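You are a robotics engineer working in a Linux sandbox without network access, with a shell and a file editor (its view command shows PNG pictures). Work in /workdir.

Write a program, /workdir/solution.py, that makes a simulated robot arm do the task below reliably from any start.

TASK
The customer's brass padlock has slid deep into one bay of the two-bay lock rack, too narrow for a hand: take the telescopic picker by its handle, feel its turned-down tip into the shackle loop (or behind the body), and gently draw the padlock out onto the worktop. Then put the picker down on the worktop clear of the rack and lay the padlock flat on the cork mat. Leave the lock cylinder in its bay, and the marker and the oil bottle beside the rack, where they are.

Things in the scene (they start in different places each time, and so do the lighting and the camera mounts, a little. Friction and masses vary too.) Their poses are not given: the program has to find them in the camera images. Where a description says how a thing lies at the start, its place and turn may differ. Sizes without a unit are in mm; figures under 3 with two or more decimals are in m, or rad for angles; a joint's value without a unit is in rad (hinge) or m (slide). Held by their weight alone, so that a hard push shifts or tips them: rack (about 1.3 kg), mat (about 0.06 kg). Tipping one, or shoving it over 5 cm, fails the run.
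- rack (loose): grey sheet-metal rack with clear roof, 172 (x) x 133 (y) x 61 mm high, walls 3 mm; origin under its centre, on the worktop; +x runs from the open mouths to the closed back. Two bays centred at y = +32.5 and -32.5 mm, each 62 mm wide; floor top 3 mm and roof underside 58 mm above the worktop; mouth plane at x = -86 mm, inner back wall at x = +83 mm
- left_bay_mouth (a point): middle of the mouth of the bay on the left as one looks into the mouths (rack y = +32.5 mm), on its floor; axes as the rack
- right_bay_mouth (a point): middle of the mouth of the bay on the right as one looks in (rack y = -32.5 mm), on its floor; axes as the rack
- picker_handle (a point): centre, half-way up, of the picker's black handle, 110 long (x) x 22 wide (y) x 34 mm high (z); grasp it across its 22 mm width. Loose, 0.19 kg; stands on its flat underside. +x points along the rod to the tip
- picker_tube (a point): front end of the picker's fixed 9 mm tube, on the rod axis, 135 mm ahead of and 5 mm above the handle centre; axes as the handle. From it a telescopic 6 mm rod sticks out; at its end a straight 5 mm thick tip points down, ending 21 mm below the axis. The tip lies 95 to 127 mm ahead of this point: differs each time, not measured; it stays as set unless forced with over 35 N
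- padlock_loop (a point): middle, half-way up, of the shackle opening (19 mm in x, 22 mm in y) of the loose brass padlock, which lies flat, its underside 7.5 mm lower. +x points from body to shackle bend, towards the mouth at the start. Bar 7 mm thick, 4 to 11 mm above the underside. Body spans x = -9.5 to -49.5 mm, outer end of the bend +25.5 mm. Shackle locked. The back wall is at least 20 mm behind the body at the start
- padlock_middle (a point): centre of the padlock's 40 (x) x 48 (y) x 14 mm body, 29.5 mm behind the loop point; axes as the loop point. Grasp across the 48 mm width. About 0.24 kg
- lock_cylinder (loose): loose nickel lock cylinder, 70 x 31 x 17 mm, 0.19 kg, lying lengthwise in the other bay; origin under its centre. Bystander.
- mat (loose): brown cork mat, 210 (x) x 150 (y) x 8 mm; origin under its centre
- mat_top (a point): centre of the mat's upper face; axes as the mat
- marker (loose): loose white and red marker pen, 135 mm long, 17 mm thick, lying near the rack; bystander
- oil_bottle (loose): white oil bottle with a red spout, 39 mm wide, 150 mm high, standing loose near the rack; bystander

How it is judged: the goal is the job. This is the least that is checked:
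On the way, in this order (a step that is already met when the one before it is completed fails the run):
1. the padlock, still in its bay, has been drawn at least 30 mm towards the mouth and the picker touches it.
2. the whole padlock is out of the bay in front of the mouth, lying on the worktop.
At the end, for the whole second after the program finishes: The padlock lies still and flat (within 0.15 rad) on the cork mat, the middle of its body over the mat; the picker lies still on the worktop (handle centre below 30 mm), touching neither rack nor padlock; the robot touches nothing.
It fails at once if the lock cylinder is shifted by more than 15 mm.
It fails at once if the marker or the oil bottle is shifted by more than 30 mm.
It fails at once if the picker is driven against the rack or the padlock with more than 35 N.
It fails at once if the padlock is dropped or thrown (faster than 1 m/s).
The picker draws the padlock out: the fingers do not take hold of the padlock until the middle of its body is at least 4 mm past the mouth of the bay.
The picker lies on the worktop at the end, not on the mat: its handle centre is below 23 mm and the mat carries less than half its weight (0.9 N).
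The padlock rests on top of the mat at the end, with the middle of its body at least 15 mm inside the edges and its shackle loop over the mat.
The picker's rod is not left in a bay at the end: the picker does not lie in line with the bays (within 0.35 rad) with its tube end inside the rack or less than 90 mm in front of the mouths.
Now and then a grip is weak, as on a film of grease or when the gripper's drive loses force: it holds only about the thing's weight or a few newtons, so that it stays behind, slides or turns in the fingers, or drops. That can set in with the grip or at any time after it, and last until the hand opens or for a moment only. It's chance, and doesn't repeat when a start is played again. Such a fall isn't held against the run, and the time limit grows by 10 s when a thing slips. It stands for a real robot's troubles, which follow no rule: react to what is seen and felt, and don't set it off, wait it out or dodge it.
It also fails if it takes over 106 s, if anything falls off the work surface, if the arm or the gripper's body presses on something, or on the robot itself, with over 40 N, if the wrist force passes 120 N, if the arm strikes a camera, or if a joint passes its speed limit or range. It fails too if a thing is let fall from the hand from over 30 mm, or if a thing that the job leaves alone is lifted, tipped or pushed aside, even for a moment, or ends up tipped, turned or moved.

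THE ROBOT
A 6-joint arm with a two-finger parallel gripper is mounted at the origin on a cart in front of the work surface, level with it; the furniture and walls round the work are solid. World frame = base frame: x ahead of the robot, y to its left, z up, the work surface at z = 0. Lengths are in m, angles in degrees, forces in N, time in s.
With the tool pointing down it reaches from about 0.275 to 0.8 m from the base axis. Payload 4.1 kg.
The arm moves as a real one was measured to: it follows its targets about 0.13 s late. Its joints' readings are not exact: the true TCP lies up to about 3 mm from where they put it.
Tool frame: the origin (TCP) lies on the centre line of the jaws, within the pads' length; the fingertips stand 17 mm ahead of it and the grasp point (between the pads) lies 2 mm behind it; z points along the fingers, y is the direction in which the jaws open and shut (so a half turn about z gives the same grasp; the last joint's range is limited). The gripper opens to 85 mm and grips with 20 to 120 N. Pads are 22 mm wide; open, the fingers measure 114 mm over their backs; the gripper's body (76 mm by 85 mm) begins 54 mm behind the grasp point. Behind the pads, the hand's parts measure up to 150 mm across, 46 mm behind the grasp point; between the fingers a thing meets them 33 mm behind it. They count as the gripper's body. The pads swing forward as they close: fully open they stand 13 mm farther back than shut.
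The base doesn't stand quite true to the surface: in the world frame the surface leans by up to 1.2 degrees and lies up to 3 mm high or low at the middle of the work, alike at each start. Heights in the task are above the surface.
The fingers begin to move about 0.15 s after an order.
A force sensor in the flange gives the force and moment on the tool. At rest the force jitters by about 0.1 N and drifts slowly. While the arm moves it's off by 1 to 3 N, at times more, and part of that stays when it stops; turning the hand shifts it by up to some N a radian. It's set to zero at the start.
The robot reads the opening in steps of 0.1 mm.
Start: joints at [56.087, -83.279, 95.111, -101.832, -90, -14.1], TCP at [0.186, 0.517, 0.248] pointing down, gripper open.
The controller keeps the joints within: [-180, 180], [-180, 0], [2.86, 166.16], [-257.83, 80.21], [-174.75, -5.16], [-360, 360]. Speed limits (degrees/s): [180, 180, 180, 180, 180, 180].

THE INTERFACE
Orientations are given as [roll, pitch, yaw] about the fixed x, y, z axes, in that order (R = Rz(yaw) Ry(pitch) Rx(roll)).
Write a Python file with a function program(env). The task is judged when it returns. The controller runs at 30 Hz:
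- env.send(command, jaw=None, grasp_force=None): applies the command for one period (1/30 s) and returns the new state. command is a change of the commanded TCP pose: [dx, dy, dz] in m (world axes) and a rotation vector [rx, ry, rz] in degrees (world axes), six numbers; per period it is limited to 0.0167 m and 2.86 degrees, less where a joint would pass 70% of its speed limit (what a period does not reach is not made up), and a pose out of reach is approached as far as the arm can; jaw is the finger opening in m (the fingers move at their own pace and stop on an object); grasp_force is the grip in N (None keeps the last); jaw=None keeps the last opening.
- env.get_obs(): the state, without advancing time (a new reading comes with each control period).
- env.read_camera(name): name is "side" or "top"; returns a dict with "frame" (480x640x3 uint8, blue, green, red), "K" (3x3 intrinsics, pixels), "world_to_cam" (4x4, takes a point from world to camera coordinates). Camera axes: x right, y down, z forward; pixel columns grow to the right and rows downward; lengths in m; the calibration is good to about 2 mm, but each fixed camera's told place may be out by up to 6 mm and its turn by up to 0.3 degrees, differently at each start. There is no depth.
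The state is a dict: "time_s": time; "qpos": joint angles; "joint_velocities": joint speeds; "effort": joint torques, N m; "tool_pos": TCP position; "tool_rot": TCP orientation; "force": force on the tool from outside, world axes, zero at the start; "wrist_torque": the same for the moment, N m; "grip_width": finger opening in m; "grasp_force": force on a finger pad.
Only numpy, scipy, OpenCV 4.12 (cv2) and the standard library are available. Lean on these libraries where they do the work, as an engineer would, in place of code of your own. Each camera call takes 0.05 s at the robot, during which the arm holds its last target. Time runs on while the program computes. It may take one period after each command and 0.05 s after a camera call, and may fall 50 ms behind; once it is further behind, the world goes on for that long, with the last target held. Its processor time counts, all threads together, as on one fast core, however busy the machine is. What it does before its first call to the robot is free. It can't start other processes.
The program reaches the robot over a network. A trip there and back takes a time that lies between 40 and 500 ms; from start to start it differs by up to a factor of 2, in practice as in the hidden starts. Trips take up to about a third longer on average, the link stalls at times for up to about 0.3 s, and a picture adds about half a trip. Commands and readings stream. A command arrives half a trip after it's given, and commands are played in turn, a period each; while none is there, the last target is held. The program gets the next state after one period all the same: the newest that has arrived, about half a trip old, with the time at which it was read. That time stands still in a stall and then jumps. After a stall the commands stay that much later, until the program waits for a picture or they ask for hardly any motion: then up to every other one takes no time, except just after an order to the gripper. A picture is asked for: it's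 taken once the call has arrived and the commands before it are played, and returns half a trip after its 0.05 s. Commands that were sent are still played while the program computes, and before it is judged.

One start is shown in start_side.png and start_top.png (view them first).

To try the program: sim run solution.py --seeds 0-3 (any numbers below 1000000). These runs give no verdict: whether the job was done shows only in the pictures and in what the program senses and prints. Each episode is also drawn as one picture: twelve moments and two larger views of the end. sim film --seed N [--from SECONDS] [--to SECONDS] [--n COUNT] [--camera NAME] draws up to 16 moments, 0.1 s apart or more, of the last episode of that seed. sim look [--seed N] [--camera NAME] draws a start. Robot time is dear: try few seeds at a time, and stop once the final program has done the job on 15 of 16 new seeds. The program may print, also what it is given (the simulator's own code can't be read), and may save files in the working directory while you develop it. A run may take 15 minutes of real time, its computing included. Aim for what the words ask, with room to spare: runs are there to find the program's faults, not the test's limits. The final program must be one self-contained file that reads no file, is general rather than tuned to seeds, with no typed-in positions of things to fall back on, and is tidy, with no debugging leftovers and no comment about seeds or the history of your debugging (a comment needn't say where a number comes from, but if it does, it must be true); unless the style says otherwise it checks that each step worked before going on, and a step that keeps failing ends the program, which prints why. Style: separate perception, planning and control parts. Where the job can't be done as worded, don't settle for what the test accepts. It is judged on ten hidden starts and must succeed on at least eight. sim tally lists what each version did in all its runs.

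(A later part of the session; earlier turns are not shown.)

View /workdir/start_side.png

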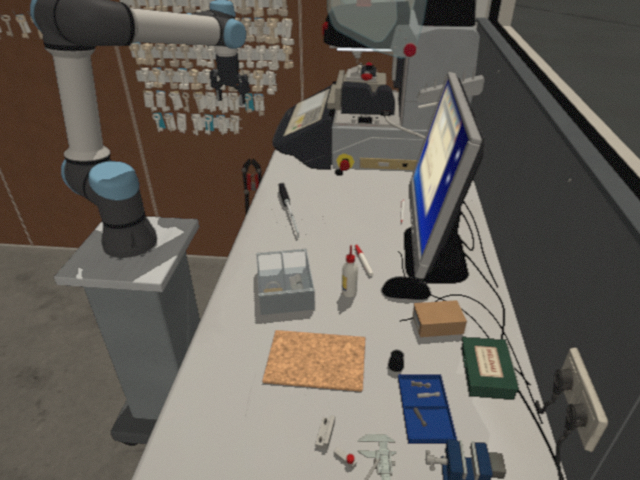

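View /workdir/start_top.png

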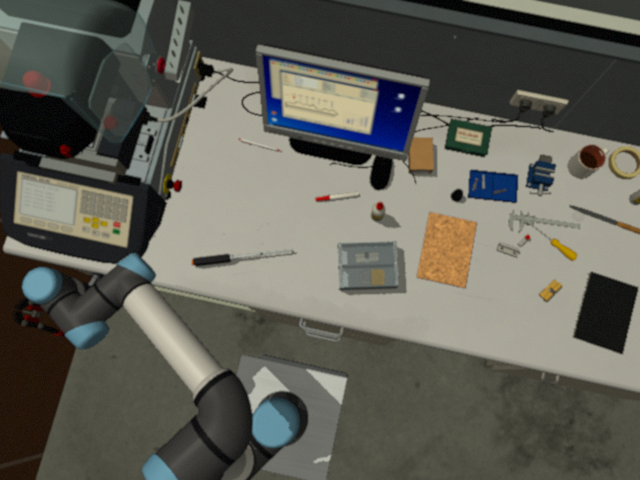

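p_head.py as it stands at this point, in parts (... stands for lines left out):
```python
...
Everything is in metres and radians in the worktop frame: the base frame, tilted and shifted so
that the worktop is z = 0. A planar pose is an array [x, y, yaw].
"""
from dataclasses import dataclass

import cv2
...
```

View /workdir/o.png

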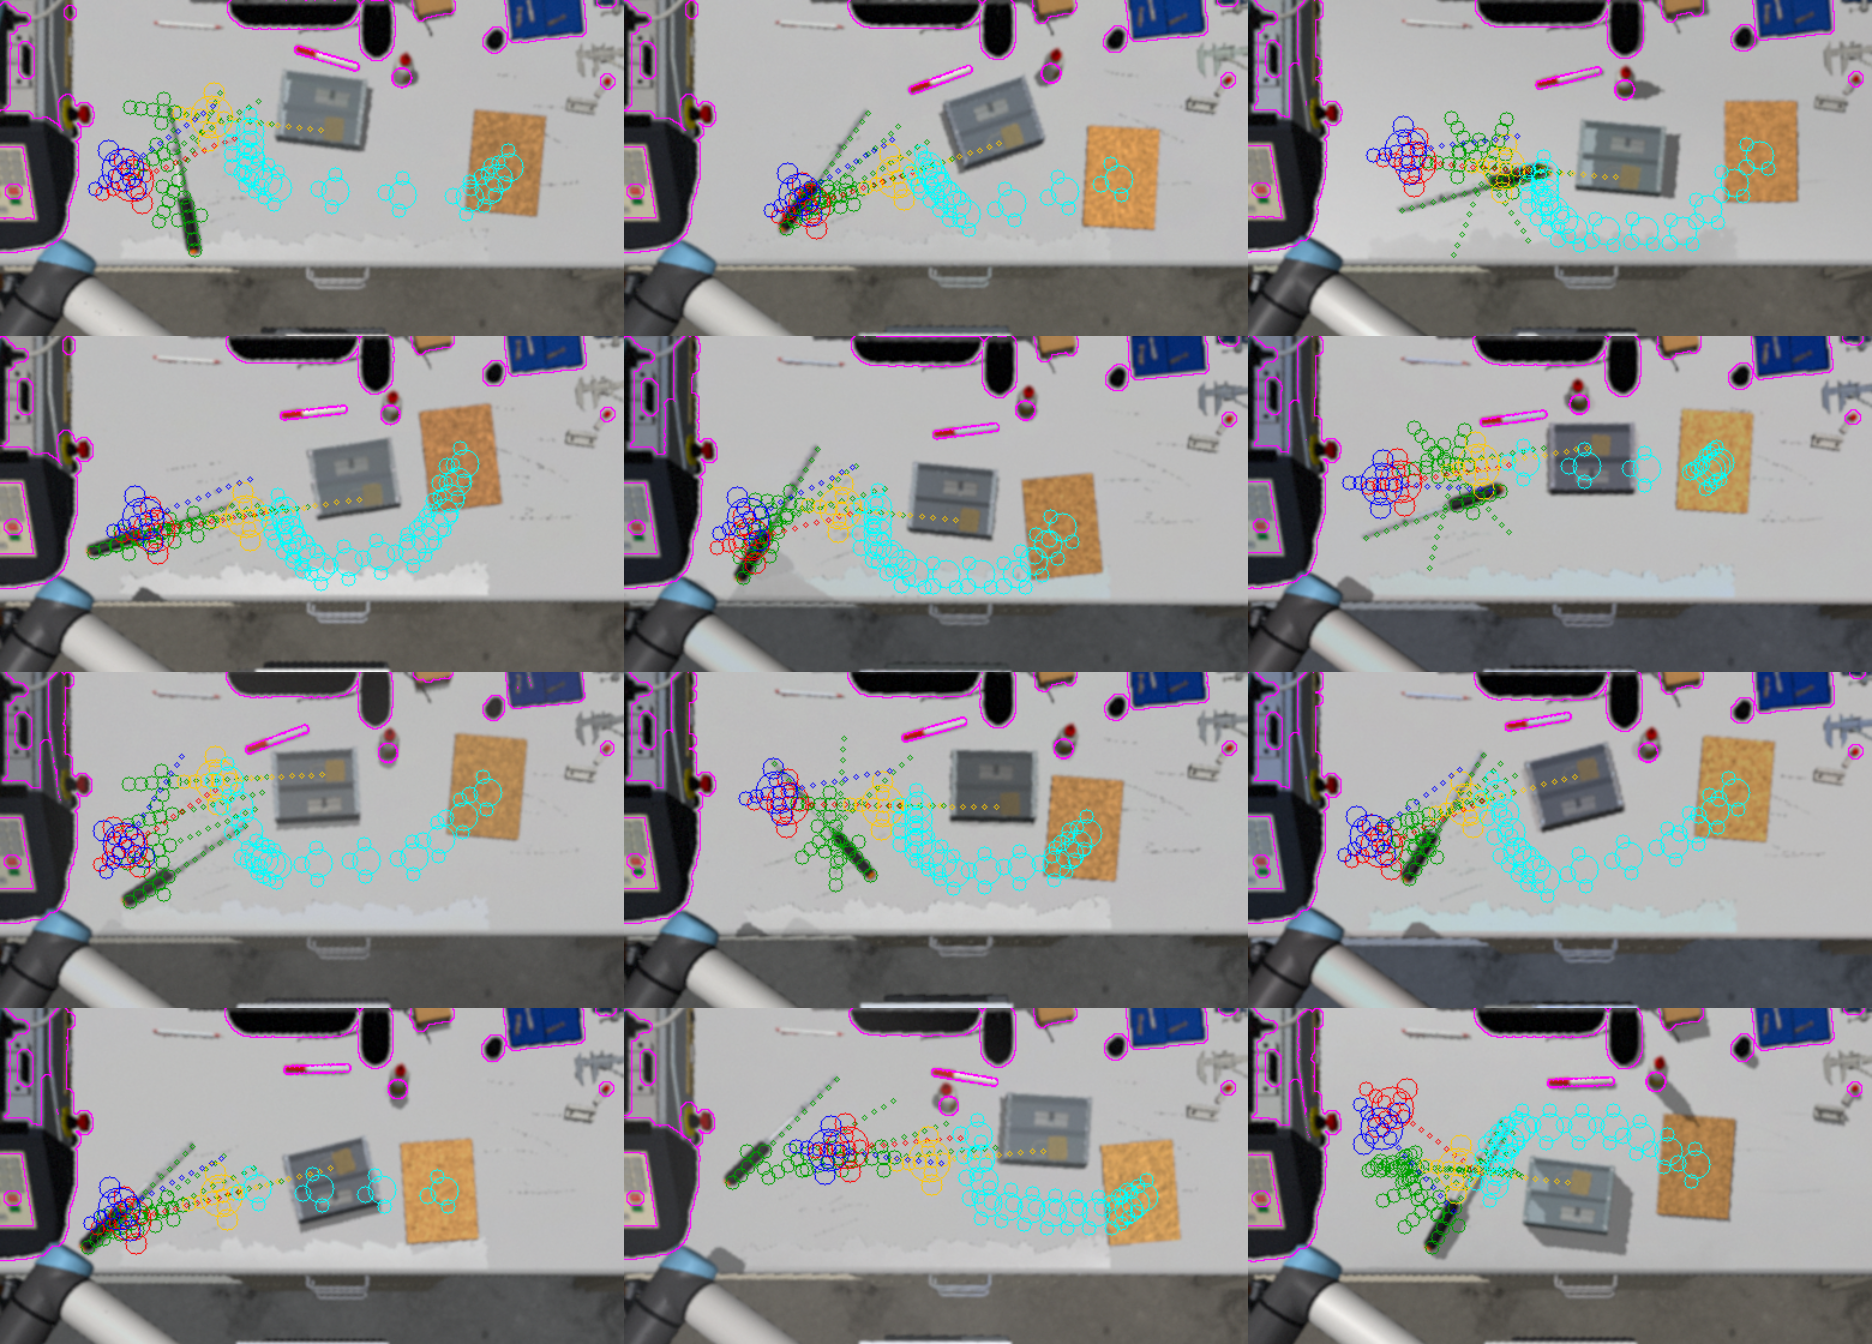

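```bash
cd /workdir; sed -i 's/^STANDOFF = 0.018/STANDOFF = 0.030/' p_plan.py; sh build.sh; cat > t4.py <<'E'
from solution import *
import pickle,cProfile
for i in (5,9):
    d=pickle.load(open(f'data/s{i}.pkl','rb'))
    sc=Scene(d['top'][0],d['side'][0],np.array([.186,.517,.248+.308-.0065]));sc.update_padlock(sc.first_image)
    dr=plan_draw(sc);e=shifted(dr.pull[-1],-sc.reach);pad=place(dr.pull[-1],[HITCH,0]);k=plan_parking(sc,e,pad)
    sc.picker=k[-1];sc.padlock=np.r_[pad,sc.rack[2]+np.pi]
    goals = np.array([[*sc.mat[:2], yaw] for yaw in np.radians(np.arange(0, 360, 12))])
    parts=padlock_parts(sc,np.min([sc.low_map, box_map(sc.rack, RACK_HALF),picker_map(sc.picker)], 0))
    p,g=plan_route(sc.padlock,moved(goals,-.012),parts);print(g,p[::20].round(3),[clearance(p[::10],[q]).round(3) for q in parts])
E
python3 t4.py; sim run dev.py --seeds 0
```

```text
0.006106276283364978 [[ 0.586  0.071  7.854]
 [ 0.504  0.051  7.854]
 [ 0.426  0.031  7.854]
 [ 0.426 -0.082  7.854]
 [ 0.426 -0.189  7.854]
 [ 0.509 -0.264  7.908]] [array([0.027, 0.011, 0.006, 0.019, 0.045, 0.041, 0.041, 0.041, 0.047,
       0.042, 0.054, 0.091]), array([0.094, 0.111, 0.136, 0.169, 0.199, 0.186, 0.188, 0.203, 0.225,
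       0.197, 0.177, 0.135]), array([0.208, 0.223, 0.183, 0.14 , 0.105, 0.105, 0.105, 0.105, 0.105,
       0.145, 0.185, 0.174])]
0.00748831848332128 [[ 0.474  0.115  8.099]
 [ 0.413  0.094  8.636]
 [ 0.354  0.075  9.146]
 [ 0.365 -0.069  9.146]
 [ 0.374 -0.205  9.146]
 [ 0.427 -0.238  9.182]] [array([0.04 , 0.038, 0.036, 0.033, 0.036, 0.009, 0.021, 0.034, 0.047,
       0.038, 0.043, 0.062]), array([0.242, 0.28 , 0.32 , 0.337, 0.352, 0.308, 0.273, 0.251, 0.244,
       0.221, 0.197, 0.177]), array([0.153, 0.12 , 0.09 , 0.06 , 0.033, 0.038, 0.043, 0.048, 0.053,
       0.078, 0.105, 0.13 ])]
seed 0: ran (41.14 s, 0.54 s of it while the program computed)
  peaks (forces smoothed over 0.04 s; joint_speed as a share of its limit): {'wrist_N': 8.57, 'joint_speed': 0.48}
  printed:
      4.8 s  picker gripped
      9.9 s  worktop touch -0.0002970961415395962
     14.8 s  bay touch 0.002612825344397128
     21.7 s  pulled
     26.4 s  padlock 0.047966409704657625 [ 0.04806562 -0.00381508] 27.24049660963606
     31.1 s  padlock gripped
     39.5 s  padlock on mat [[-0.00360457  0.01084061]
     [ 0.00815296 -0.01621509]]
     39.5 s  done: the padlock lies on the mat
    data/r160382.pkl
seed 0 drawn, picture: /workdir/pics/film_18_0.png
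1 run
```

View /workdir/pics/film_18_0.png

```bash
cd /workdir; cat > plot.py <<'E'
import pickle,sys,numpy as np,cv2
L,P=pickle.load(open(sys.argv[1],'rb'))
t=np.array([l[0]['time_s'] for l in L]);t0,t1=(map(float,sys.argv[2:4]) if len(sys.argv)>2 else (0,t[-1]))
g=lambda k:np.array([l[0][k] for l in L]).reshape(len(L),-1)
p=g('tool_pos');z=(p[:,2]-.0057+.01167*p[:,0]-.00577*p[:,1])[:,None]*1000
rows=[('z',z,10,60),('F',g('force'),-8,8),('M',g('wrist_torque'),-.8,.8),('w,gf',np.c_[g('grip_width')*1000,g('grasp_force')],0,90)]
im=np.full((1000,1800,3),255,np.uint8)
for k,(n,v,a,b) in enumerate(rows):
    for y in np.linspace(a,b,5):
        Y=int(k*250+240-(y-a)/(b-a)*230);cv2.line(im,(0,Y),(1800,Y),(210,)*3);cv2.putText(im,f'{n} {y:.1f}',(0,Y),0,.4,(0,0,0))
    for j in range(v.shape[1]):
        cv2.polylines(im,[np.c_[(t-t0)/(t1-t0)*1800,k*250+240-(np.clip(v[:,j],a,b)-a)/(b-a)*230].astype(np.int32)],False,[(0,0,255),(0,160,0),(255,0,0)][j])
for s in np.arange(np.ceil(t0),t1,2): X=int((s-t0)/(t1-t0)*1800);cv2.line(im,(X,0),(X,1000),(225,)*3);cv2.putText(im,str(int(s)),(X,998),0,.4,(0,0,0))
cv2.imwrite('o.png',im)
ims=[cv2.resize(r['frame'][130:350,130:540],None,fx=2.2,fy=2.2,interpolation=2) for n,i,r in P if n=='top'][-4:]
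ims+=[ims[0]*0]*(4-len(ims));cv2.imwrite('o2.png',np.vstack([np.hstack(ims[:2]),np.hstack(ims[2:])]))
E
python3 plot.py data/r160382.pkl
```

View /workdir/o.png

View /workdir/o2.png

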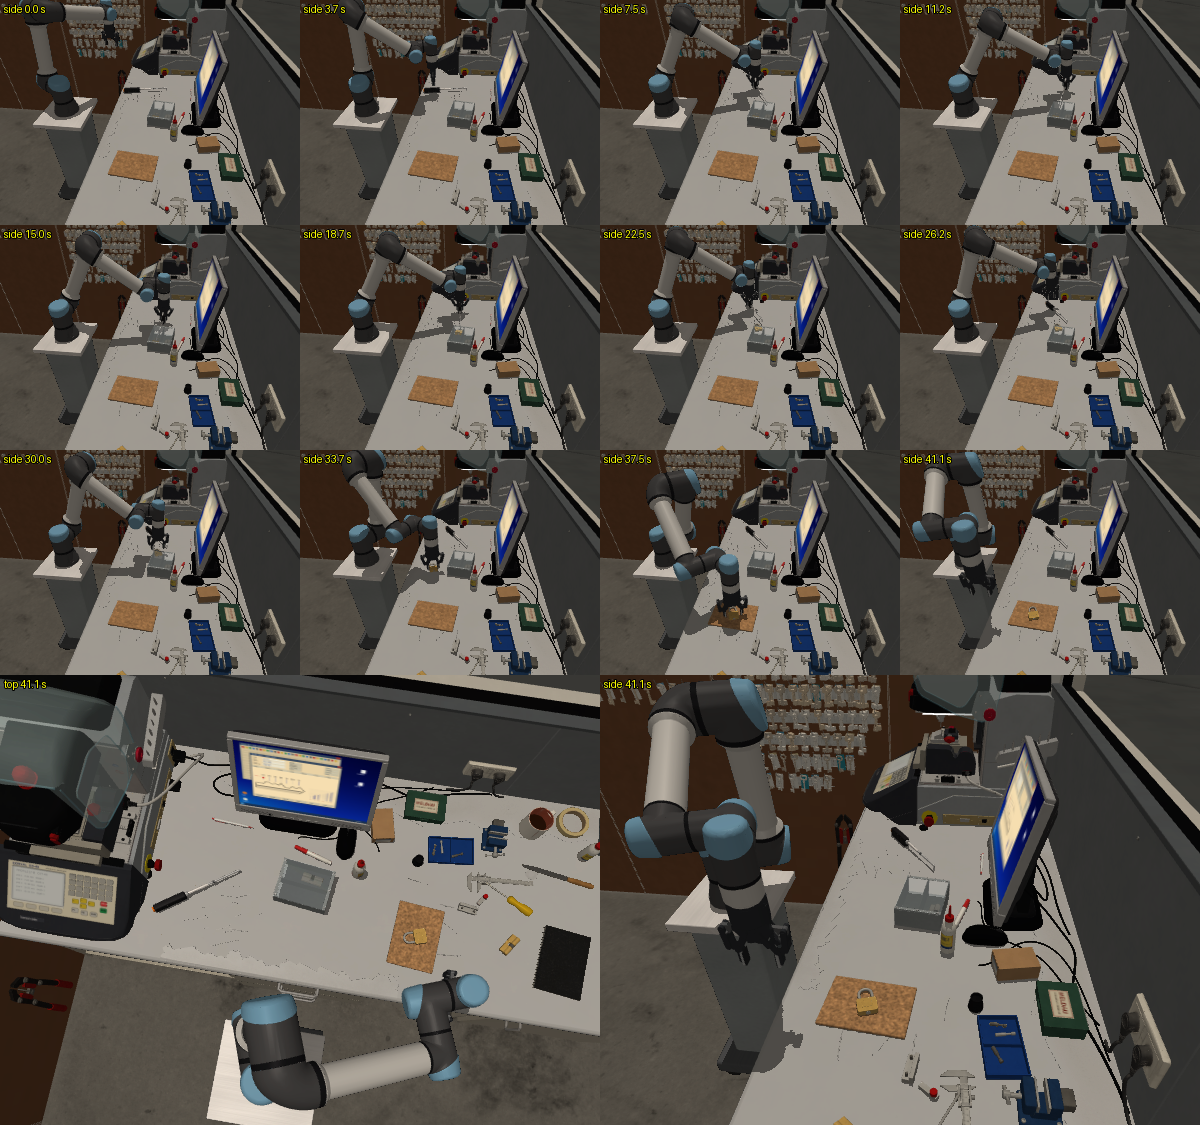

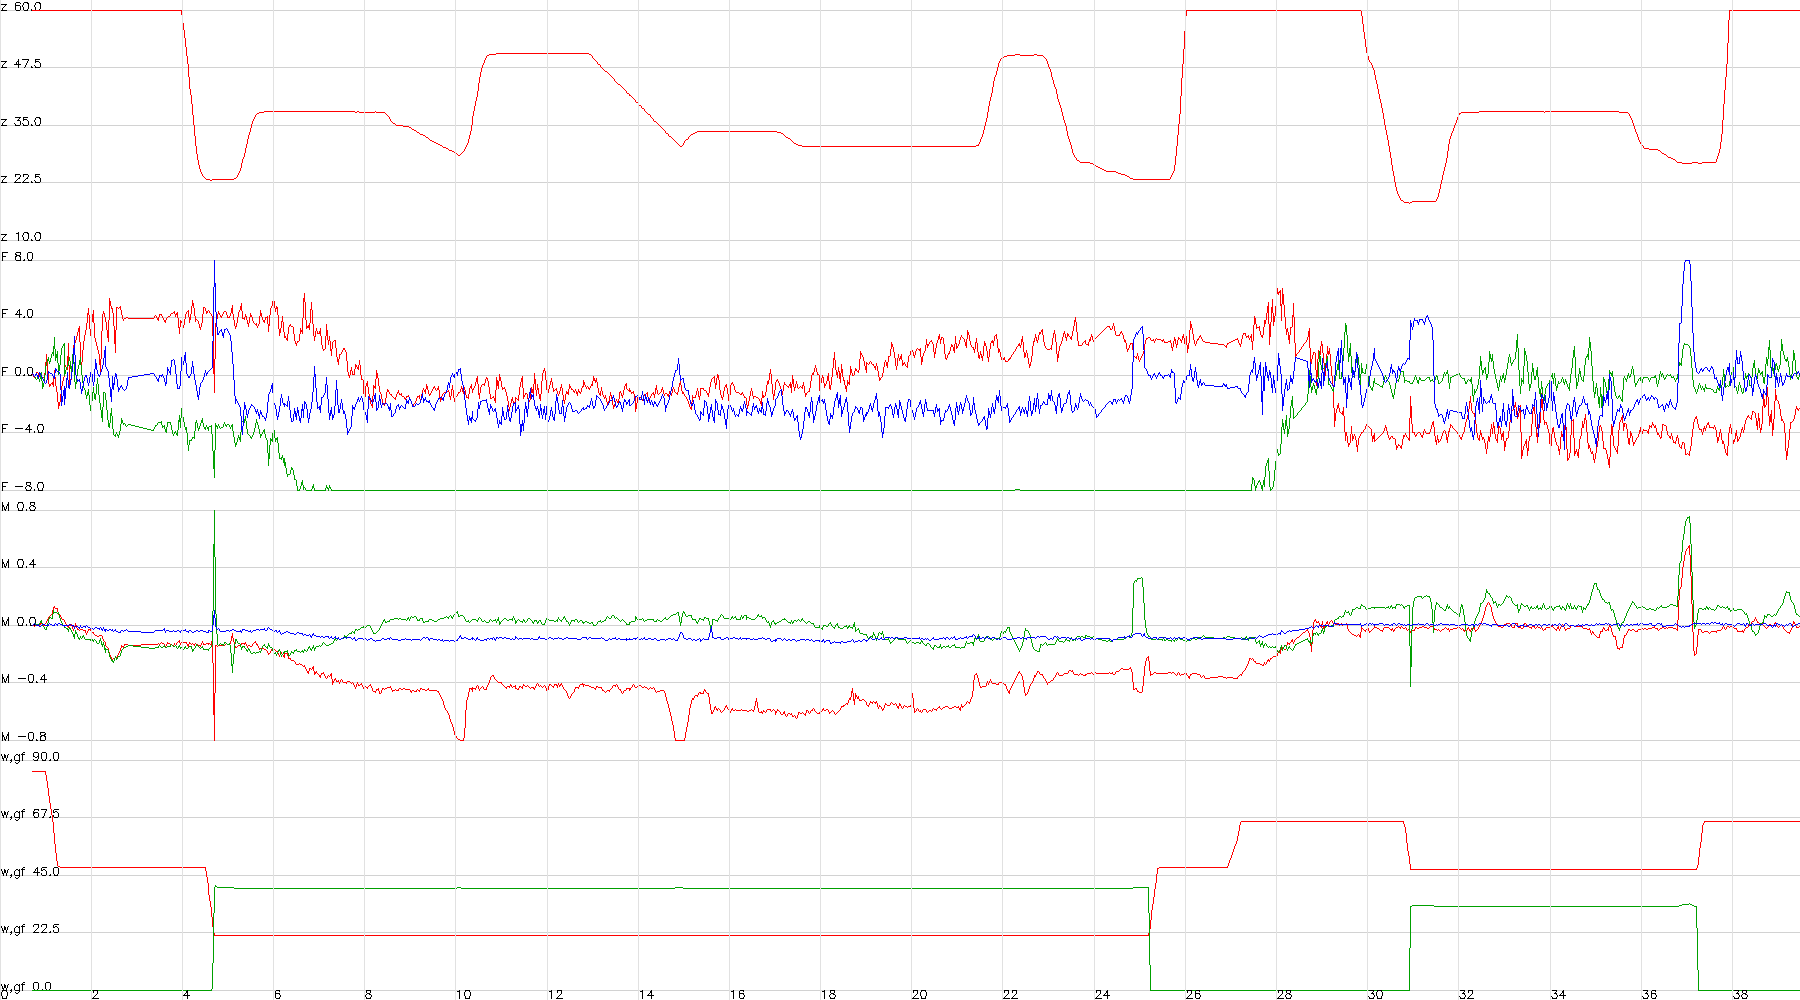

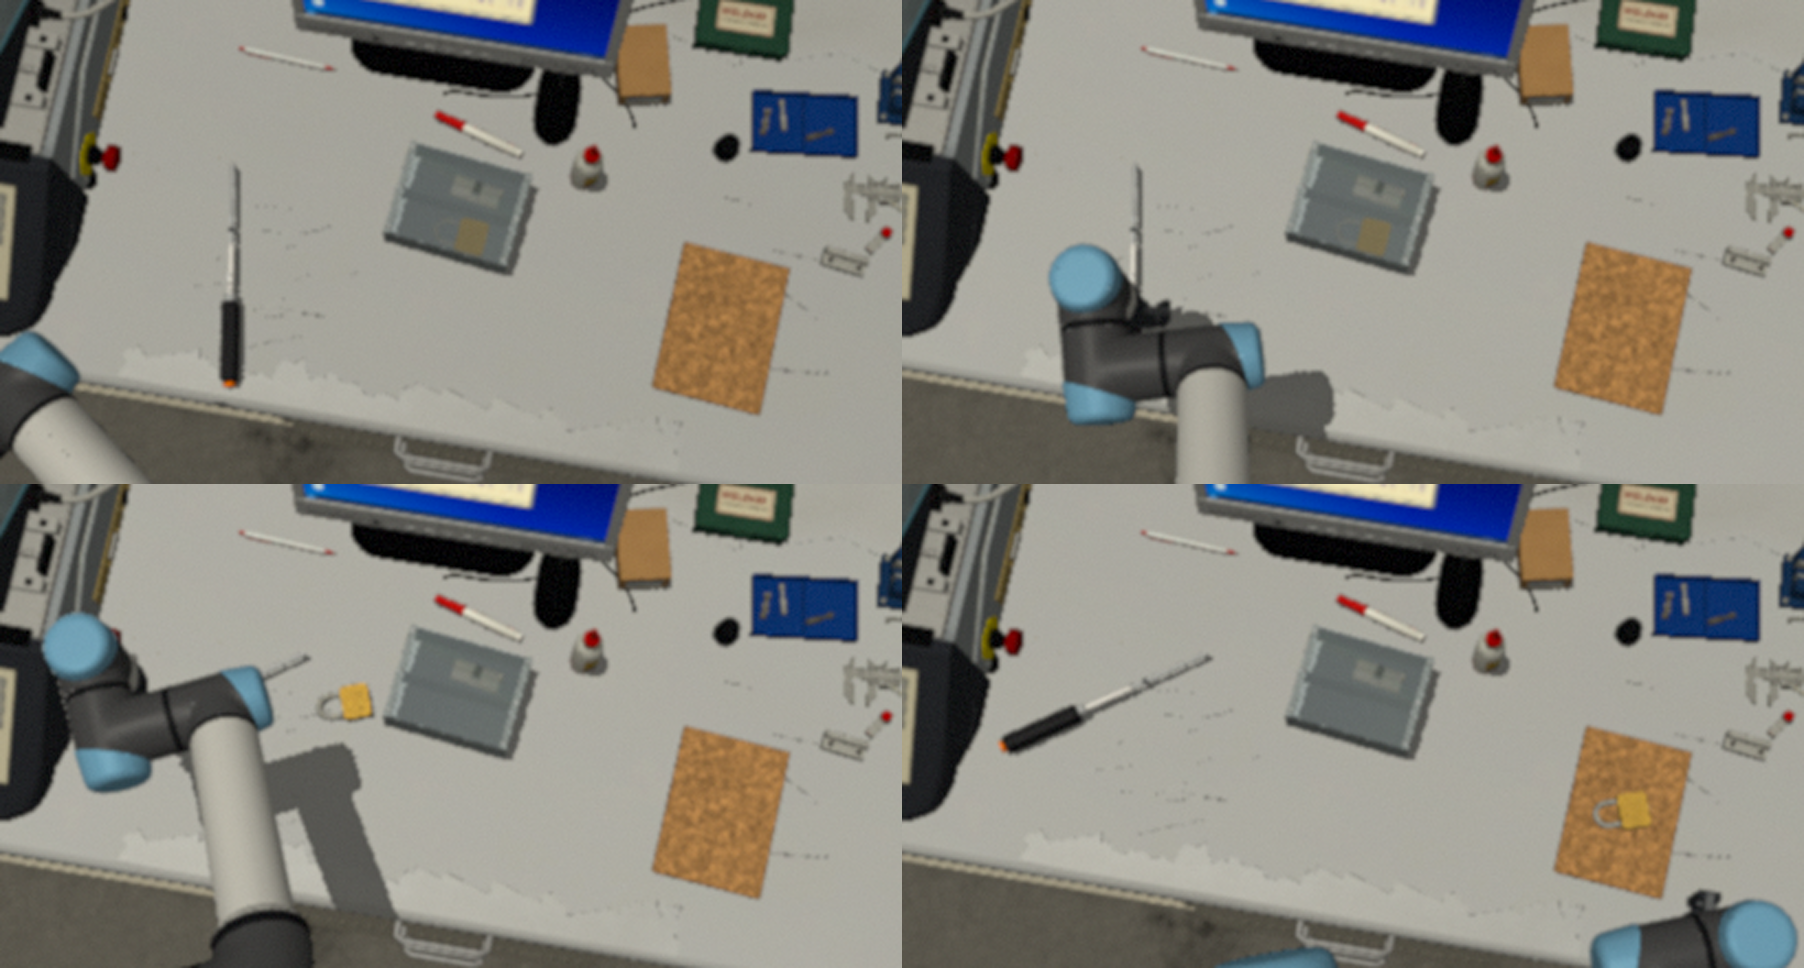

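```bash
cd /workdir; python3 - <<'E'
def sub(f,*pairs):
    s=open(f).read()
    for a,b in pairs:
        assert s.count(a)==1,(f,a)
        s=s.replace(a,b)
    open(f,'w').write(s)
sub('p_perc.py',
('''        self.picker = find_picker(self.camera, image)
        self.reach = measure_reach(self.camera, image, self.picker)
        self.map_obstacles()
''','''        self.picker = self.reach = None
        self.map_obstacles()
'''),
('''        known = ((box_map(self.rack, RACK_HALF) < 0.06) | (picker_map(self.picker) < 0.02)
                 | (self.mat_map < 0.015) | (bottle < 0.04) | (marker < 0.01))
''','''        known = ((self.rack_map() < 0.06) | (self.mat_map < 0.015)
                 | (bottle < 0.04) | (marker < 0.01))
        if self.picker is not None:
            known |= picker_map(self.picker) < 0.02
'''),
('''    def update_rack(self, image):''','''    def rack_map(self):
        return box_map(self.rack, RACK_HALF)

    def update_rack(self, image):'''),
('''    def update_picker(self, image):
        self.picker = find_picker(self.camera, image)
''','''    def update_picker(self, image):
        self.picker = find_picker(self.camera, image)
        if self.reach is None:
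            self.reach = measure_reach(self.camera, image, self.picker)
'''))
sub('p_plan.py',
('HITCH = 0.0365 ','HITCH = 0.0455 '),
('''def padlock_parts(scene, low_map):
''','''def padlock_parts(scene, low_map, rack_map):
    """The same for the padlock, with room for the opened hand should it have to grip it again."""
'''),
('''            (circles([0], [0], 0.025), np''','''            (circles([PADLOCK_GRIP_X], [-0.045, 0, 0.045], 0.02), rack_map),
            (circles([0], [0], 0.025), np'''),
('''    return [(body, low_map), (hand_outline(PADLOCK_GRIP_X), scene.tall_map),''','''    return [(body, np.minimum(low_map, rack_map)), (hand_outline(PADLOCK_GRIP_X), scene.tall_map),'''),
('''    costs = 1 + (np.maximum(ENOUGH_ROOM - gaps, 0) / 0.008) ** 2 + 1000 * (gaps < 0)
''','''    costs = crowding(gaps)
'''),
('''def plan_route(''','''def crowding(gaps):
    """Cost of a step of a path that passes obstacles with these gaps."""
    return 1 + (np.maximum(ENOUGH_ROOM - gaps, 0) / 0.007) ** 2 + 1000 * (gaps < 0)


def plan_route('''),
('''            if clearance(line, parts).min() >= room[i:j + 1].min() - 0.004:
                break
''','''            gaps, span = clearance(line, parts), room[i:j + 1]
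            if (gaps.min() > span.min() - 0.003
                    and crowding(gaps).mean() < crowding(span).mean() + 0.5):
                break
'''),
('''    loop = local(rack, place(scene.padlock, [LOOP_X, 0]))
    bay = np.copysign(BAY_Y, loop[1])
''','''    loop = local(rack, place(scene.padlock, [LOOP_X, 0]))
    bay = np.copysign(BAY_Y, local(rack, scene.padlock)[1])
'''),
('''    padlock = padlock_parts(scene, np.minimum(scene.low_map, box_map(rack, RACK_HALF)))
''','''    padlock = padlock_parts(scene, scene.low_map, scene.rack_map())
'''),
('''[(mouth - STANDOFF, loop[1], slant), (*loop, slant)])''','''[(min(mouth - STANDOFF, loop[0] - 0.04), loop[1], slant), (*loop, slant)])'''),
('''        clear = min(mouth - HITCH - BODY_HALF[0], loop[0] - 0.02)
        return tip_poses([(*loop, slant), (min(mouth, loop[0] - 0.01), bay, slant),
''','''        clear = min(mouth - HITCH - BODY_HALF[0], loop[0] - 0.025)
        return tip_poses([(*loop, slant), (min(mouth, loop[0] - 0.02), bay, slant),
'''),
('(0.035, 0.05, 0.07)','(0.03, 0.045, 0.065)'),
)
s=open('p_plan.py').read()
a=s.index('def carrying_map')
s=s[:a]+'''def plan_picker_route(scene, start, goals):
    """Path for the picker, carried just above the worktop."""
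    obstacles = np.min([scene.low_map, scene.mat_map, scene.rack_map()], 0)
    parts = picker_parts(scene, obstacles)
    path, gap = plan_route(start, goals, parts, pivot=0.09)
    if gap < min(0, clearance(path[:1], parts)[0] - 0.003):
        raise StepFailed("there is no clear way for the picker")
    return path


def parking_map(scene, padlock):
    """What the parked picker must keep off: all things, the edge and the padlock's way."""
    return np.min([scene.low_map, scene.mat_map, scene.edge_map,
                   points_map([padlock[:2]], 0.065), scene.past_mouth(MAP_POINTS) - 0.08], 0)


def is_parked(scene):
    outline = picker_parts(scene, parking_map(scene, scene.padlock))[:1]
    return clearance(scene.picker[None], outline)[0] > -0.005


def plan_parking(scene, start, padlock):
    """Path to the nearest roomy place for the picker."""
    offsets = np.stack(np.meshgrid(np.arange(-0.24, 0.25, 0.02), np.arange(-0.14, 0.21, 0.02),
                                   np.radians(np.arange(-72, 73, 12))), -1).reshape(-1, 3)
    poses = start + offsets
    room = np.minimum(clearance(poses, picker_parts(scene, parking_map(scene, padlock))), 0.028)
    travel = np.linalg.norm(offsets * [1, 1, 0.15], axis=1)
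    return plan_picker_route(scene, start, poses[np.argmax(room - 0.04 * travel)])


def plan_padlock_route(scene):
    """Path to the middle of the mat and the height to carry at: low if there is a way round."""
    goals = np.array([[*scene.mat[:2], yaw] for yaw in np.radians(np.arange(0, 360, 12))])
    low = padlock_parts(scene, np.minimum(scene.low_map, picker_map(scene.picker)), scene.rack_map())
    high = padlock_parts(scene, scene.tall_map, scene.tall_map)
    if clearance(scene.padlock[None], low[:3])[0] < -0.015:
        raise StepFailed("there is no room for the fingers beside the padlock")
    for height, parts in ((0.02, low), (RACK_HEIGHT + 0.018, high)):
        path, gap = plan_route(scene.padlock, moved(goals, -0.012), parts)
        if gap > min(0.004, clearance(path[:1], parts)[0] - 0.005):
            return path, height
    raise StepFailed("there is no clear way to the mat")


def plan_transit(scene, start, goal):
    """Targets for the empty hand: up, round the base, over the rack (and bottle if near), down."""
    across = np.linspace(start, goal, 30)
    across[:, :2] *= np.maximum(0.32 / np.linalg.norm(across[:, :2], axis=1), 1)[:, None]
    near_tall = clearance(across[:, :3], [(circles([0], [0], 0.09), scene.tall_map)]).min() < 0
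    across[:, 2] = np.maximum(across[:, 2], 0.19 if near_tall else 0.10)
    return np.r_[across, [goal]]


def viewpoint(point, hand):
    """A target from which the arm hides neither the point nor anything to the left of it."""
    azimuth = np.arctan2(point[1], point[0]) - np.radians(20)
    return np.r_[place([0, 0, azimuth], [0.36, 0]), 0.15, hand[3], 0]
'''
open('p_plan.py','w').write(s)
sub('p_ctl.py',
('''        rest = self.wrench()
        for target in np.transpose(smooth):
            self.send(target)
            if np.linalg.norm((self.wrench() - rest)[:3]) > force_limit:
                raise StepFailed("the hand met something")
''','''        smooth, rest = np.transpose(smooth), self.wrench(6)
        for i, target in enumerate(smooth):
            self.send(target)
            drift = TURN_DRIFT * min(abs(target[3] - path[0, 3]), 2)
            if np.linalg.norm((self.wrench() - rest)[:3]) > force_limit + drift:
                self.glide(smooth[max(i - 20, 0):i + 1][::-1], speed, force_limit=np.inf)
                raise StepFailed("the hand met something")
'''),
('COLLISION_FORCE = 15.0\n','COLLISION_FORCE = 14.0\nTURN_DRIFT = 5.0                             # allowance for the force sensor, per radian turned\n'),
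('''Follow a path with rounded corners, stopping on a collision or when `check` raises."""''','''Follow a path with rounded corners; back off from a collision, stop if `check` raises."""'''),
('''        self.check_grip(width)

    def check_grip(self, width):
        if abs(self.width() - width) > 0.004:
            raise StepFailed(f"the fingers are {self.width() * 1000:.0f} mm apart, "
                             f"not {width * 1000:.0f} mm")

    def release(self, opening):
        self.jaw = opening
''','''        self.held_width = width
        self.check_grip()

    def check_grip(self):
        if self.held_width and abs(self.width() - self.held_width) > 0.004:
            raise StepFailed(f"the grip is lost: the fingers are {self.width() * 1000:.0f} mm apart")

    def release(self, opening):
        self.jaw, self.held_width = opening, None
'''),
('self.jaw = self.squeeze = None','self.jaw = self.squeeze = self.held_width = None'),
('force_limit=COLLISION_FORCE, check=None):','force_limit=COLLISION_FORCE):'),
('back off from a collision, stop if `check` raises','back off from a collision, stop if the grip is lost'),
('''            if check:
                check()
''','''            self.check_grip()
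'''),
('''                return target[2]
''','''                return target[2]
            self.check_grip()
'''),
)
E
cat > p_job.py <<'E'


# ------------------------------------------------------------------------------------------------
# The job
# ------------------------------------------------------------------------------------------------

ATTEMPTS = 4
PICKER_GRIP_Z = 0.023                        # TCP above the underside of the thing held
PADLOCK_GRIP_Z = 0.018
PICKER_SQUEEZE, PADLOCK_SQUEEZE, LIGHT_SQUEEZE = 40.0, 30.0, 20.0
PICKER_OPENING, PADLOCK_OPENING = 0.048, 0.066
HOVER = 0.10
DIP = np.radians(2.0)                        # rod held nose down, so that the tip touches first
TIP_BELOW_TCP = PICKER_GRIP_Z - 0.001
TIP_TORQUE = 0.15                            # at the wrist, from about 0.7 N on the tip
TIP_GIVE = 0.0008                            # how far the tip yields before that is felt
CARRY_TIP_Z = 0.008
PASS_TIP_Z = 0.020                           # clears both the padlock and the roof
DRAWN_OUT = 0.036                            # middle of the padlock's body past the mouth


class Job:
    def __init__(self, env):
        self.env = env
        self.arm = Arm(env)
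        self.home = self.arm.target.copy()
        self.scene = Scene(env.read_camera("top"), env.read_camera("side"), self.arm.cap())
        self.image = self.scene.first_image  # the last picture with the arm out of the way
        self.hand_turn = 0.0                 # yaw of the hand less that of the thing held
        self.tip_offset = 0.0                # true height of the tip less the expected one

    def say(self, text):
        print(f"{self.arm.state['time_s']:5.1f} s  {text}")

    # Looking and handling

    def look(self):
        self.arm.settle()
        image = self.scene.camera.image(self.env.read_camera("top"))
        self.scene.camera.calibrate(image, self.arm.cap())
        return image

    def survey(self, viewpoints, *updates):
        """Measure things anew, from the first of the viewpoints that shows them all."""
        for view in viewpoints:
            self.travel(view)
            self.image = self.look()
            try:
                for update in updates:
                    update(self.image)
                return
            except StepFailed as trouble:
                reason = trouble
        raise reason

    def travel(self, goal):
        self.arm.glide(plan_transit(self.scene, self.arm.target, goal), 0.35)

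    def grip_target(self, pose, x, z):
        """Target to grip a thing at its x, with the hand's yaw near the wrist's mid-range."""
        middle = np.radians(40)
        return np.r_[place(pose, [x, 0]), z, middle + wrap(2 * (pose[2] - middle)) / 2, 0]

    def grip(self, pose, squeeze, width):
        self.hand_turn = np.pi * np.round((self.arm.target[3] - pose[2]) / np.pi)
        self.arm.grip(squeeze, width)

    def held_targets(self, poses, x, z):
        """Targets that take the thing held at its x through the poses, with the TCP at z."""
        poses, now = moved(np.atleast_2d(poses), x), self.arm.target[3]
        yaw = np.unwrap(np.r_[now, poses[:, 2] + self.hand_turn])[1:]
        return np.c_[poses[:, :2], np.broadcast_to(z, yaw.shape), yaw, np.zeros(len(yaw))]

    def set_down(self, z, opening):
        """Lower what is still held until it rests or the TCP is at z, let go and rise."""
        arm = self.arm
        try:
            arm.check_grip()
            arm.squeeze = LIGHT_SQUEEZE
            arm.glide(np.r_[arm.target[:2], min(z + 0.004, arm.target[2]), arm.target[3], 0], 0.03)
            arm.settle()
            arm.feel_down(arm.target[2] - z, 0.008, 0.0015, lambda change: change[2] > 3)
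        except StepFailed as trouble:
            self.say(f"{trouble}; letting go")
        arm.release(opening)
        arm.hold(0.2)
        arm.glide(np.r_[arm.target[:2], HOVER, arm.target[3:]], 0.2)

    # The picker

    def tip_targets(self, tips, z):
        """Targets that put the end of the picker's tip at these poses and heights."""
        ahead = self.scene.reach - PICKER_GRIP_X
        lift = z - self.tip_offset + TIP_BELOW_TCP + ahead * DIP
        targets = self.held_targets(tips, TIP_BELOW_TCP * DIP - ahead, lift)
        targets[:, 4] = DIP * np.cos(self.hand_turn)
        return targets

    def picker_pose(self):
        hand = self.arm.target
        return shifted([hand[0], hand[1], hand[3] - self.hand_turn], -PICKER_GRIP_X)

    def tip_pose(self):
        return shifted(self.picker_pose(), self.scene.reach - TIP_BELOW_TCP * DIP)

    def move_tip(self, tips, z, speed, force_limit=COLLISION_FORCE):
        self.arm.glide(self.tip_targets(tips, z), speed, force_limit)

    def feel_with_tip(self, lowest):
        """Lower the tip; the height at which it touches, or None if it gets down to `lowest`."""
        self.arm.settle()
        tip = self.tip_pose()
        level = self.tip_targets(tip, 0.0)[0, 2]
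        nose_up = np.array([np.sin(tip[2]), -np.cos(tip[2]), 0])
        z = self.arm.feel_down(self.arm.target[2] - level - lowest, 0.010, 0.003,
                               lambda change: change[3:] @ nose_up > TIP_TORQUE or change[2] > 4)
        return None if z is None else z - level + TIP_GIVE

    def reach_for_picker(self):
        """Stop over the handle to calibrate the camera, measure again and go down round it."""
        scene, arm = self.scene, self.arm
        arm.jaw = PICKER_OPENING
        self.travel(self.grip_target(scene.picker, PICKER_GRIP_X, HOVER))
        self.look()
        scene.update_picker(self.image)
        scene.update_padlock(self.image)
        at = self.grip_target(scene.picker, PICKER_GRIP_X, PICKER_GRIP_Z)
        at[3] = arm.target[3] + wrap(2 * (at[3] - arm.target[3])) / 2
        arm.glide([at + [0, 0, 0.04, 0, 0], at], 0.08)

    def lift_picker(self):
        """Grip and lift the picker, and get its rod out of the rack. Returns the tip's height."""
        scene = self.scene
        self.arm.settle(); self.arm.hold(.2); f0=self.arm.wrench(6)
        self.grip(scene.picker, PICKER_SQUEEZE, 2 * HANDLE_HALF[1])
        self.tip_offset = 0.0
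        tip = self.tip_pose()
        clear = (scene.past_mouth(place(scene.padlock, [SHACKLE_END_X, 0])) < 0
                 and box_distance(local(scene.rack, tip), RACK_HALF) > 0)
        z = CARRY_TIP_Z if clear else PASS_TIP_Z
        self.move_tip(tip, z, 0.05)
        self.arm.settle(); self.arm.hold(.2); self.say(f"weight {(self.arm.wrench(6)-f0).round(2)}")
        self.back_out()
        return z

    def back_out(self):
        """If the tip is in the rack, take it straight out at the height it has."""
        scene, tip = self.scene, self.tip_pose()
        if box_distance(local(scene.rack, tip), RACK_HALF) < 0.005:
            goal = self.arm.target.copy()
            goal[:2] -= place([0, 0, scene.rack[2]], [STANDOFF - scene.past_mouth(tip), 0])
            self.arm.glide(goal, 0.06)

    def bring_tip_to_mouth(self, draw, z):
        """Carry the picker in front of the bay and touch the worktop to learn the tip's height."""
        scene = self.scene
        route = plan_picker_route(scene, self.picker_pose(), shifted(draw.entry, -scene.reach))
        self.move_tip(moved(route, scene.reach), z, 0.2)
        self.move_tip(draw.entry, CARRY_TIP_Z, 0.05)
        touch = self.feel_with_tip(-0.005)
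        self.say(f"worktop touch {touch}")
        if touch is None or touch > 0.005:
            raise StepFailed("the picker has moved in the fingers")
        self.tip_offset -= touch

    def hook_loop(self, draw, depth):
        """Pass the tip over the shackle and lower it until it touches the floor inside the loop.

        A higher touch is the body or the shackle's bar, and tells which way to try next.
        """
        inwards = np.r_[place([0, 0, self.scene.padlock[2]], [-1, 0]), 0]
        self.move_tip(draw.entry, PASS_TIP_Z, 0.06)
        for _ in range(ATTEMPTS):
            aim = draw.loop + inwards * depth
            floor = RACK_FLOOR if self.scene.past_mouth(aim) < 0 else 0.0
            self.move_tip(aim, PASS_TIP_Z, 0.06, force_limit=6)
            touch = self.feel_with_tip(floor - 0.005)
            self.say(f"bay touch {touch}")
            if touch is None:
                raise StepFailed("the tip finds no floor in the loop")
            if touch < floor + 0.004:
                self.tip_offset -= touch - floor
                return
            self.move_tip(aim, PASS_TIP_Z, 0.05)
            depth += -0.008 if touch > floor + (BODY_HEIGHT + SHACKLE_HEIGHT) / 2 else 0.006
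        raise StepFailed("the tip does not get down into the loop")

    def pull(self, draw):
        """Draw the padlock out, following the step down to the worktop, and lift the tip clear."""
        tips = np.r_[[self.tip_pose()], draw.pull[3:]]
        z = np.interp(self.scene.past_mouth(tips), [0.006, 0.016], [RACK_FLOOR + 0.001, 0.0008])
        self.move_tip(tips, z, 0.05, force_limit=8)
        slack = shifted(tips[-1], 0.006)
        self.move_tip([slack, slack], np.array([z[-1], PASS_TIP_Z]), 0.05)

    def park_picker(self, padlock):
        route = plan_parking(self.scene, self.picker_pose(), padlock)
        self.move_tip(moved(route, self.scene.reach), PASS_TIP_Z, 0.15)

    def use_picker(self, attempt):
        """With the fingers round the handle: draw the padlock out if need be, and park."""
        scene = self.scene
        if scene.past_mouth(scene.padlock) > DRAWN_OUT:
            self.lift_picker()
            self.park_picker(scene.padlock)
            return
        scene.update_rack(self.image)
        if attempt == 0:
            scene.map_obstacles()
        draw = plan_draw(scene)
        self.bring_tip_to_mouth(draw, self.lift_picker())
        self.hook_loop(draw, 0.003 if attempt % 2 else -0.002)
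        self.say("the tip is in the loop")
        self.pull(draw); self.dbg=draw.pull[-1]
        self.park_picker(place(draw.pull[-1], [HITCH, 0]))

    def draw_out(self):
        scene, arm = self.scene, self.arm
        try:
            scene.update_picker(self.image)
        except StepFailed:
            self.survey([viewpoint(scene.rack, arm.target)], scene.update_picker)
        scene.map_obstacles()
        for attempt in range(ATTEMPTS):
            self.reach_for_picker()
            try:
                self.use_picker(attempt)
            except StepFailed as trouble:
                self.say(f"{trouble}; putting the picker down")
                with suppress(StepFailed):
                    self.back_out()
            self.set_down(PICKER_GRIP_Z, PICKER_OPENING); pp=self.picker_pose()
            self.survey([self.home, viewpoint(scene.rack, self.home)],
                        scene.update_picker, scene.update_padlock)
            self.say(f"the padlock is {scene.past_mouth(scene.padlock) * 1000:.0f} mm past the mouth")
            self.say(f"picker err {(local(pp,scene.picker)*1000).round(1)} {np.degrees(wrap(pp[2]-scene.picker[2])):.1f} tip in padlock {(local(scene.padlock,getattr(self,'dbg',pp))*1000).round(1)} reach {scene.reach:.4f}")
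            if scene.past_mouth(scene.padlock) > DRAWN_OUT and is_parked(scene):
                return
        raise StepFailed("the padlock is not out, or the picker not put aside, after several tries")

    # The padlock

    def carry_padlock(self):
        scene, arm = self.scene, self.arm
        route, height = plan_padlock_route(scene)
        fingers = [(circles([PADLOCK_GRIP_X], [-0.035, 0, 0.035], 0.014), scene.mat_map)]
        floor = MAT_HEIGHT if clearance(scene.padlock[None], fingers)[0] < 0 else 0.0
        at = self.grip_target(scene.padlock, PADLOCK_GRIP_X, floor + PADLOCK_GRIP_Z)
        arm.jaw = PADLOCK_OPENING
        self.travel(at + [0, 0, 0.04, 0, 0])
        try:
            arm.glide(at, 0.05)
            self.grip(scene.padlock, PADLOCK_SQUEEZE, 2 * BODY_HALF[1])
            targets = self.held_targets(route, PADLOCK_GRIP_X, height + PADLOCK_GRIP_Z)
            arm.glide(targets[0], 0.06)
            arm.glide(targets, 0.16); self.say(f"carried at {height}")
            floor = MAT_HEIGHT
        except StepFailed as trouble:
            self.say(trouble)
            floor = height
        self.set_down(floor + PADLOCK_GRIP_Z, PADLOCK_OPENING)

    def lay_on_mat(self):
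        scene, arm = self.scene, self.arm
        for _ in range(ATTEMPTS):
            self.carry_padlock()
            self.survey([viewpoint(arm.target, arm.target), self.home], scene.update_padlock)
            ends = local(scene.mat, place(scene.padlock, [[0, 0], [LOOP_X, 0]]))
            self.say(f"on mat {ends.round(3).tolist()}")
            if box_distance(ends, MAT_HALF).max() < -0.03:
                return
            self.say("the padlock is not well on the mat")
        raise StepFailed("the padlock is not on the mat after several tries")


def program(env):
    try:
        job = Job(env)
        job.draw_out()
        job.lay_on_mat()
        job.say("done: the padlock lies on the mat and the picker on the worktop")
    except StepFailed as reason:
        print(f"Stopped: {reason}.")
E
sed -i 's/^from dataclasses import dataclass/from contextlib import suppress\n&/' p_head.py; sh build.sh
python3 - <<'E'
s=open('/workdir/t3.py').read()
s=s.replace("sc.update_padlock(sc.first_image)","sc.update_picker(sc.first_image);sc.map_obstacles();sc.update_padlock(sc.first_image)").replace("carrying_map(sc)","np.minimum(sc.low_map,sc.rack_map())").replace("padlock_parts(sc,sc.low_map)","padlock_parts(sc,sc.low_map,sc.rack_map())").replace("padlock_parts(sc,np.minimum(sc.low_map,box_map(sc.rack,RACK_HALF)))).min().round(3)","padlock_parts(sc,sc.low_map,sc.rack_map())).min().round(3),is_parked(sc),clearance(k[-1:],picker_parts(sc,parking_map(sc,pad))).round(3)")
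open('/workdir/t3.py','w').write(s)
E
python3 t3.py 0
```

View /workdir/o.png

```text
0 [1.03 0.85 0.08 0.11 0.24] route gap 0.023 turn -107.0 1 pull gap 0.022 [-0.182 -0.032] [  0. -10.] 0.02 4 0.018 True [0.029]
1 [0.96 0.83 0.06 0.11 0.2 ] route gap 0.024 turn -36.0 1 pull gap 0.106 [-0.217 -0.033] [0. 0.] 0.02 4 0.03 True [0.028]
2 [1.01 0.91 0.09 0.12 0.23] route gap 0.023 turn 160.0 1 pull gap 0.078 [-0.216 -0.033] [0. 0.] 0.02 4 0.03 True [0.03]
3 [1.   0.8  0.06 0.11 0.23] route gap 0.024 turn -10.0 1 pull gap 0.081 [-0.196 -0.032] [0. 0.] 0.02 5 0.032 True [0.03]
4 [0.91 0.87 0.07 0.11 0.22] route gap 0.024 turn -66.0 1 pull gap 0.054 [-0.196 -0.033] [ 0. 30.] 0.02 5 0.03 True [0.031]
5 [0.77 0.84 0.1  0.12 0.21] route gap 0.018 turn 170.0 1 pull gap 0.041 [-0.196 -0.002] [9. 9.] 0.02 5 0.014 True [0.028]
6 [0.89 0.93 0.07 0.13 0.24] route gap 0.024 turn -30.0 1 pull gap 0.044 [-0.196 -0.002] [ 0. 30.] 0.02 4 0.022 True [0.033]
7 [0.7  0.94 0.07 0.1  0.18] route gap 0.025 turn -132.0 2 pull gap 0.066 [-0.196 -0.032] [0. 0.] 0.02 4 0.033 True [0.032]
8 [0.75 0.79 0.05 0.1  0.19] route gap 0.024 turn -45.0 1 pull gap 0.05 [-0.197  0.014] [ 0. 10.] 0.02 4 0.032 True [0.029]
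9 [0.81 0.71 0.05 0.1  0.19] route gap 0.023 turn -30.0 1 pull gap 0.04 [-0.196  0.033] [0. 0.] 0.02 5 0.009 True [0.039]
10 [0.71 0.71 0.08 0.11 0.2 ] route gap 0.023 turn -40.0 2 pull gap 0.036 [-0.182 -0.015] [9. 9.] 0.02 4 0.017 True [0.031]
11 [0.89 0.59 0.04 0.08 0.15] route gap 0.024 turn -67.0 2 pull gap 0.038 [-0.197  0.032] [  0. -30.] 0.02 4 0.032 True [0.03]
```

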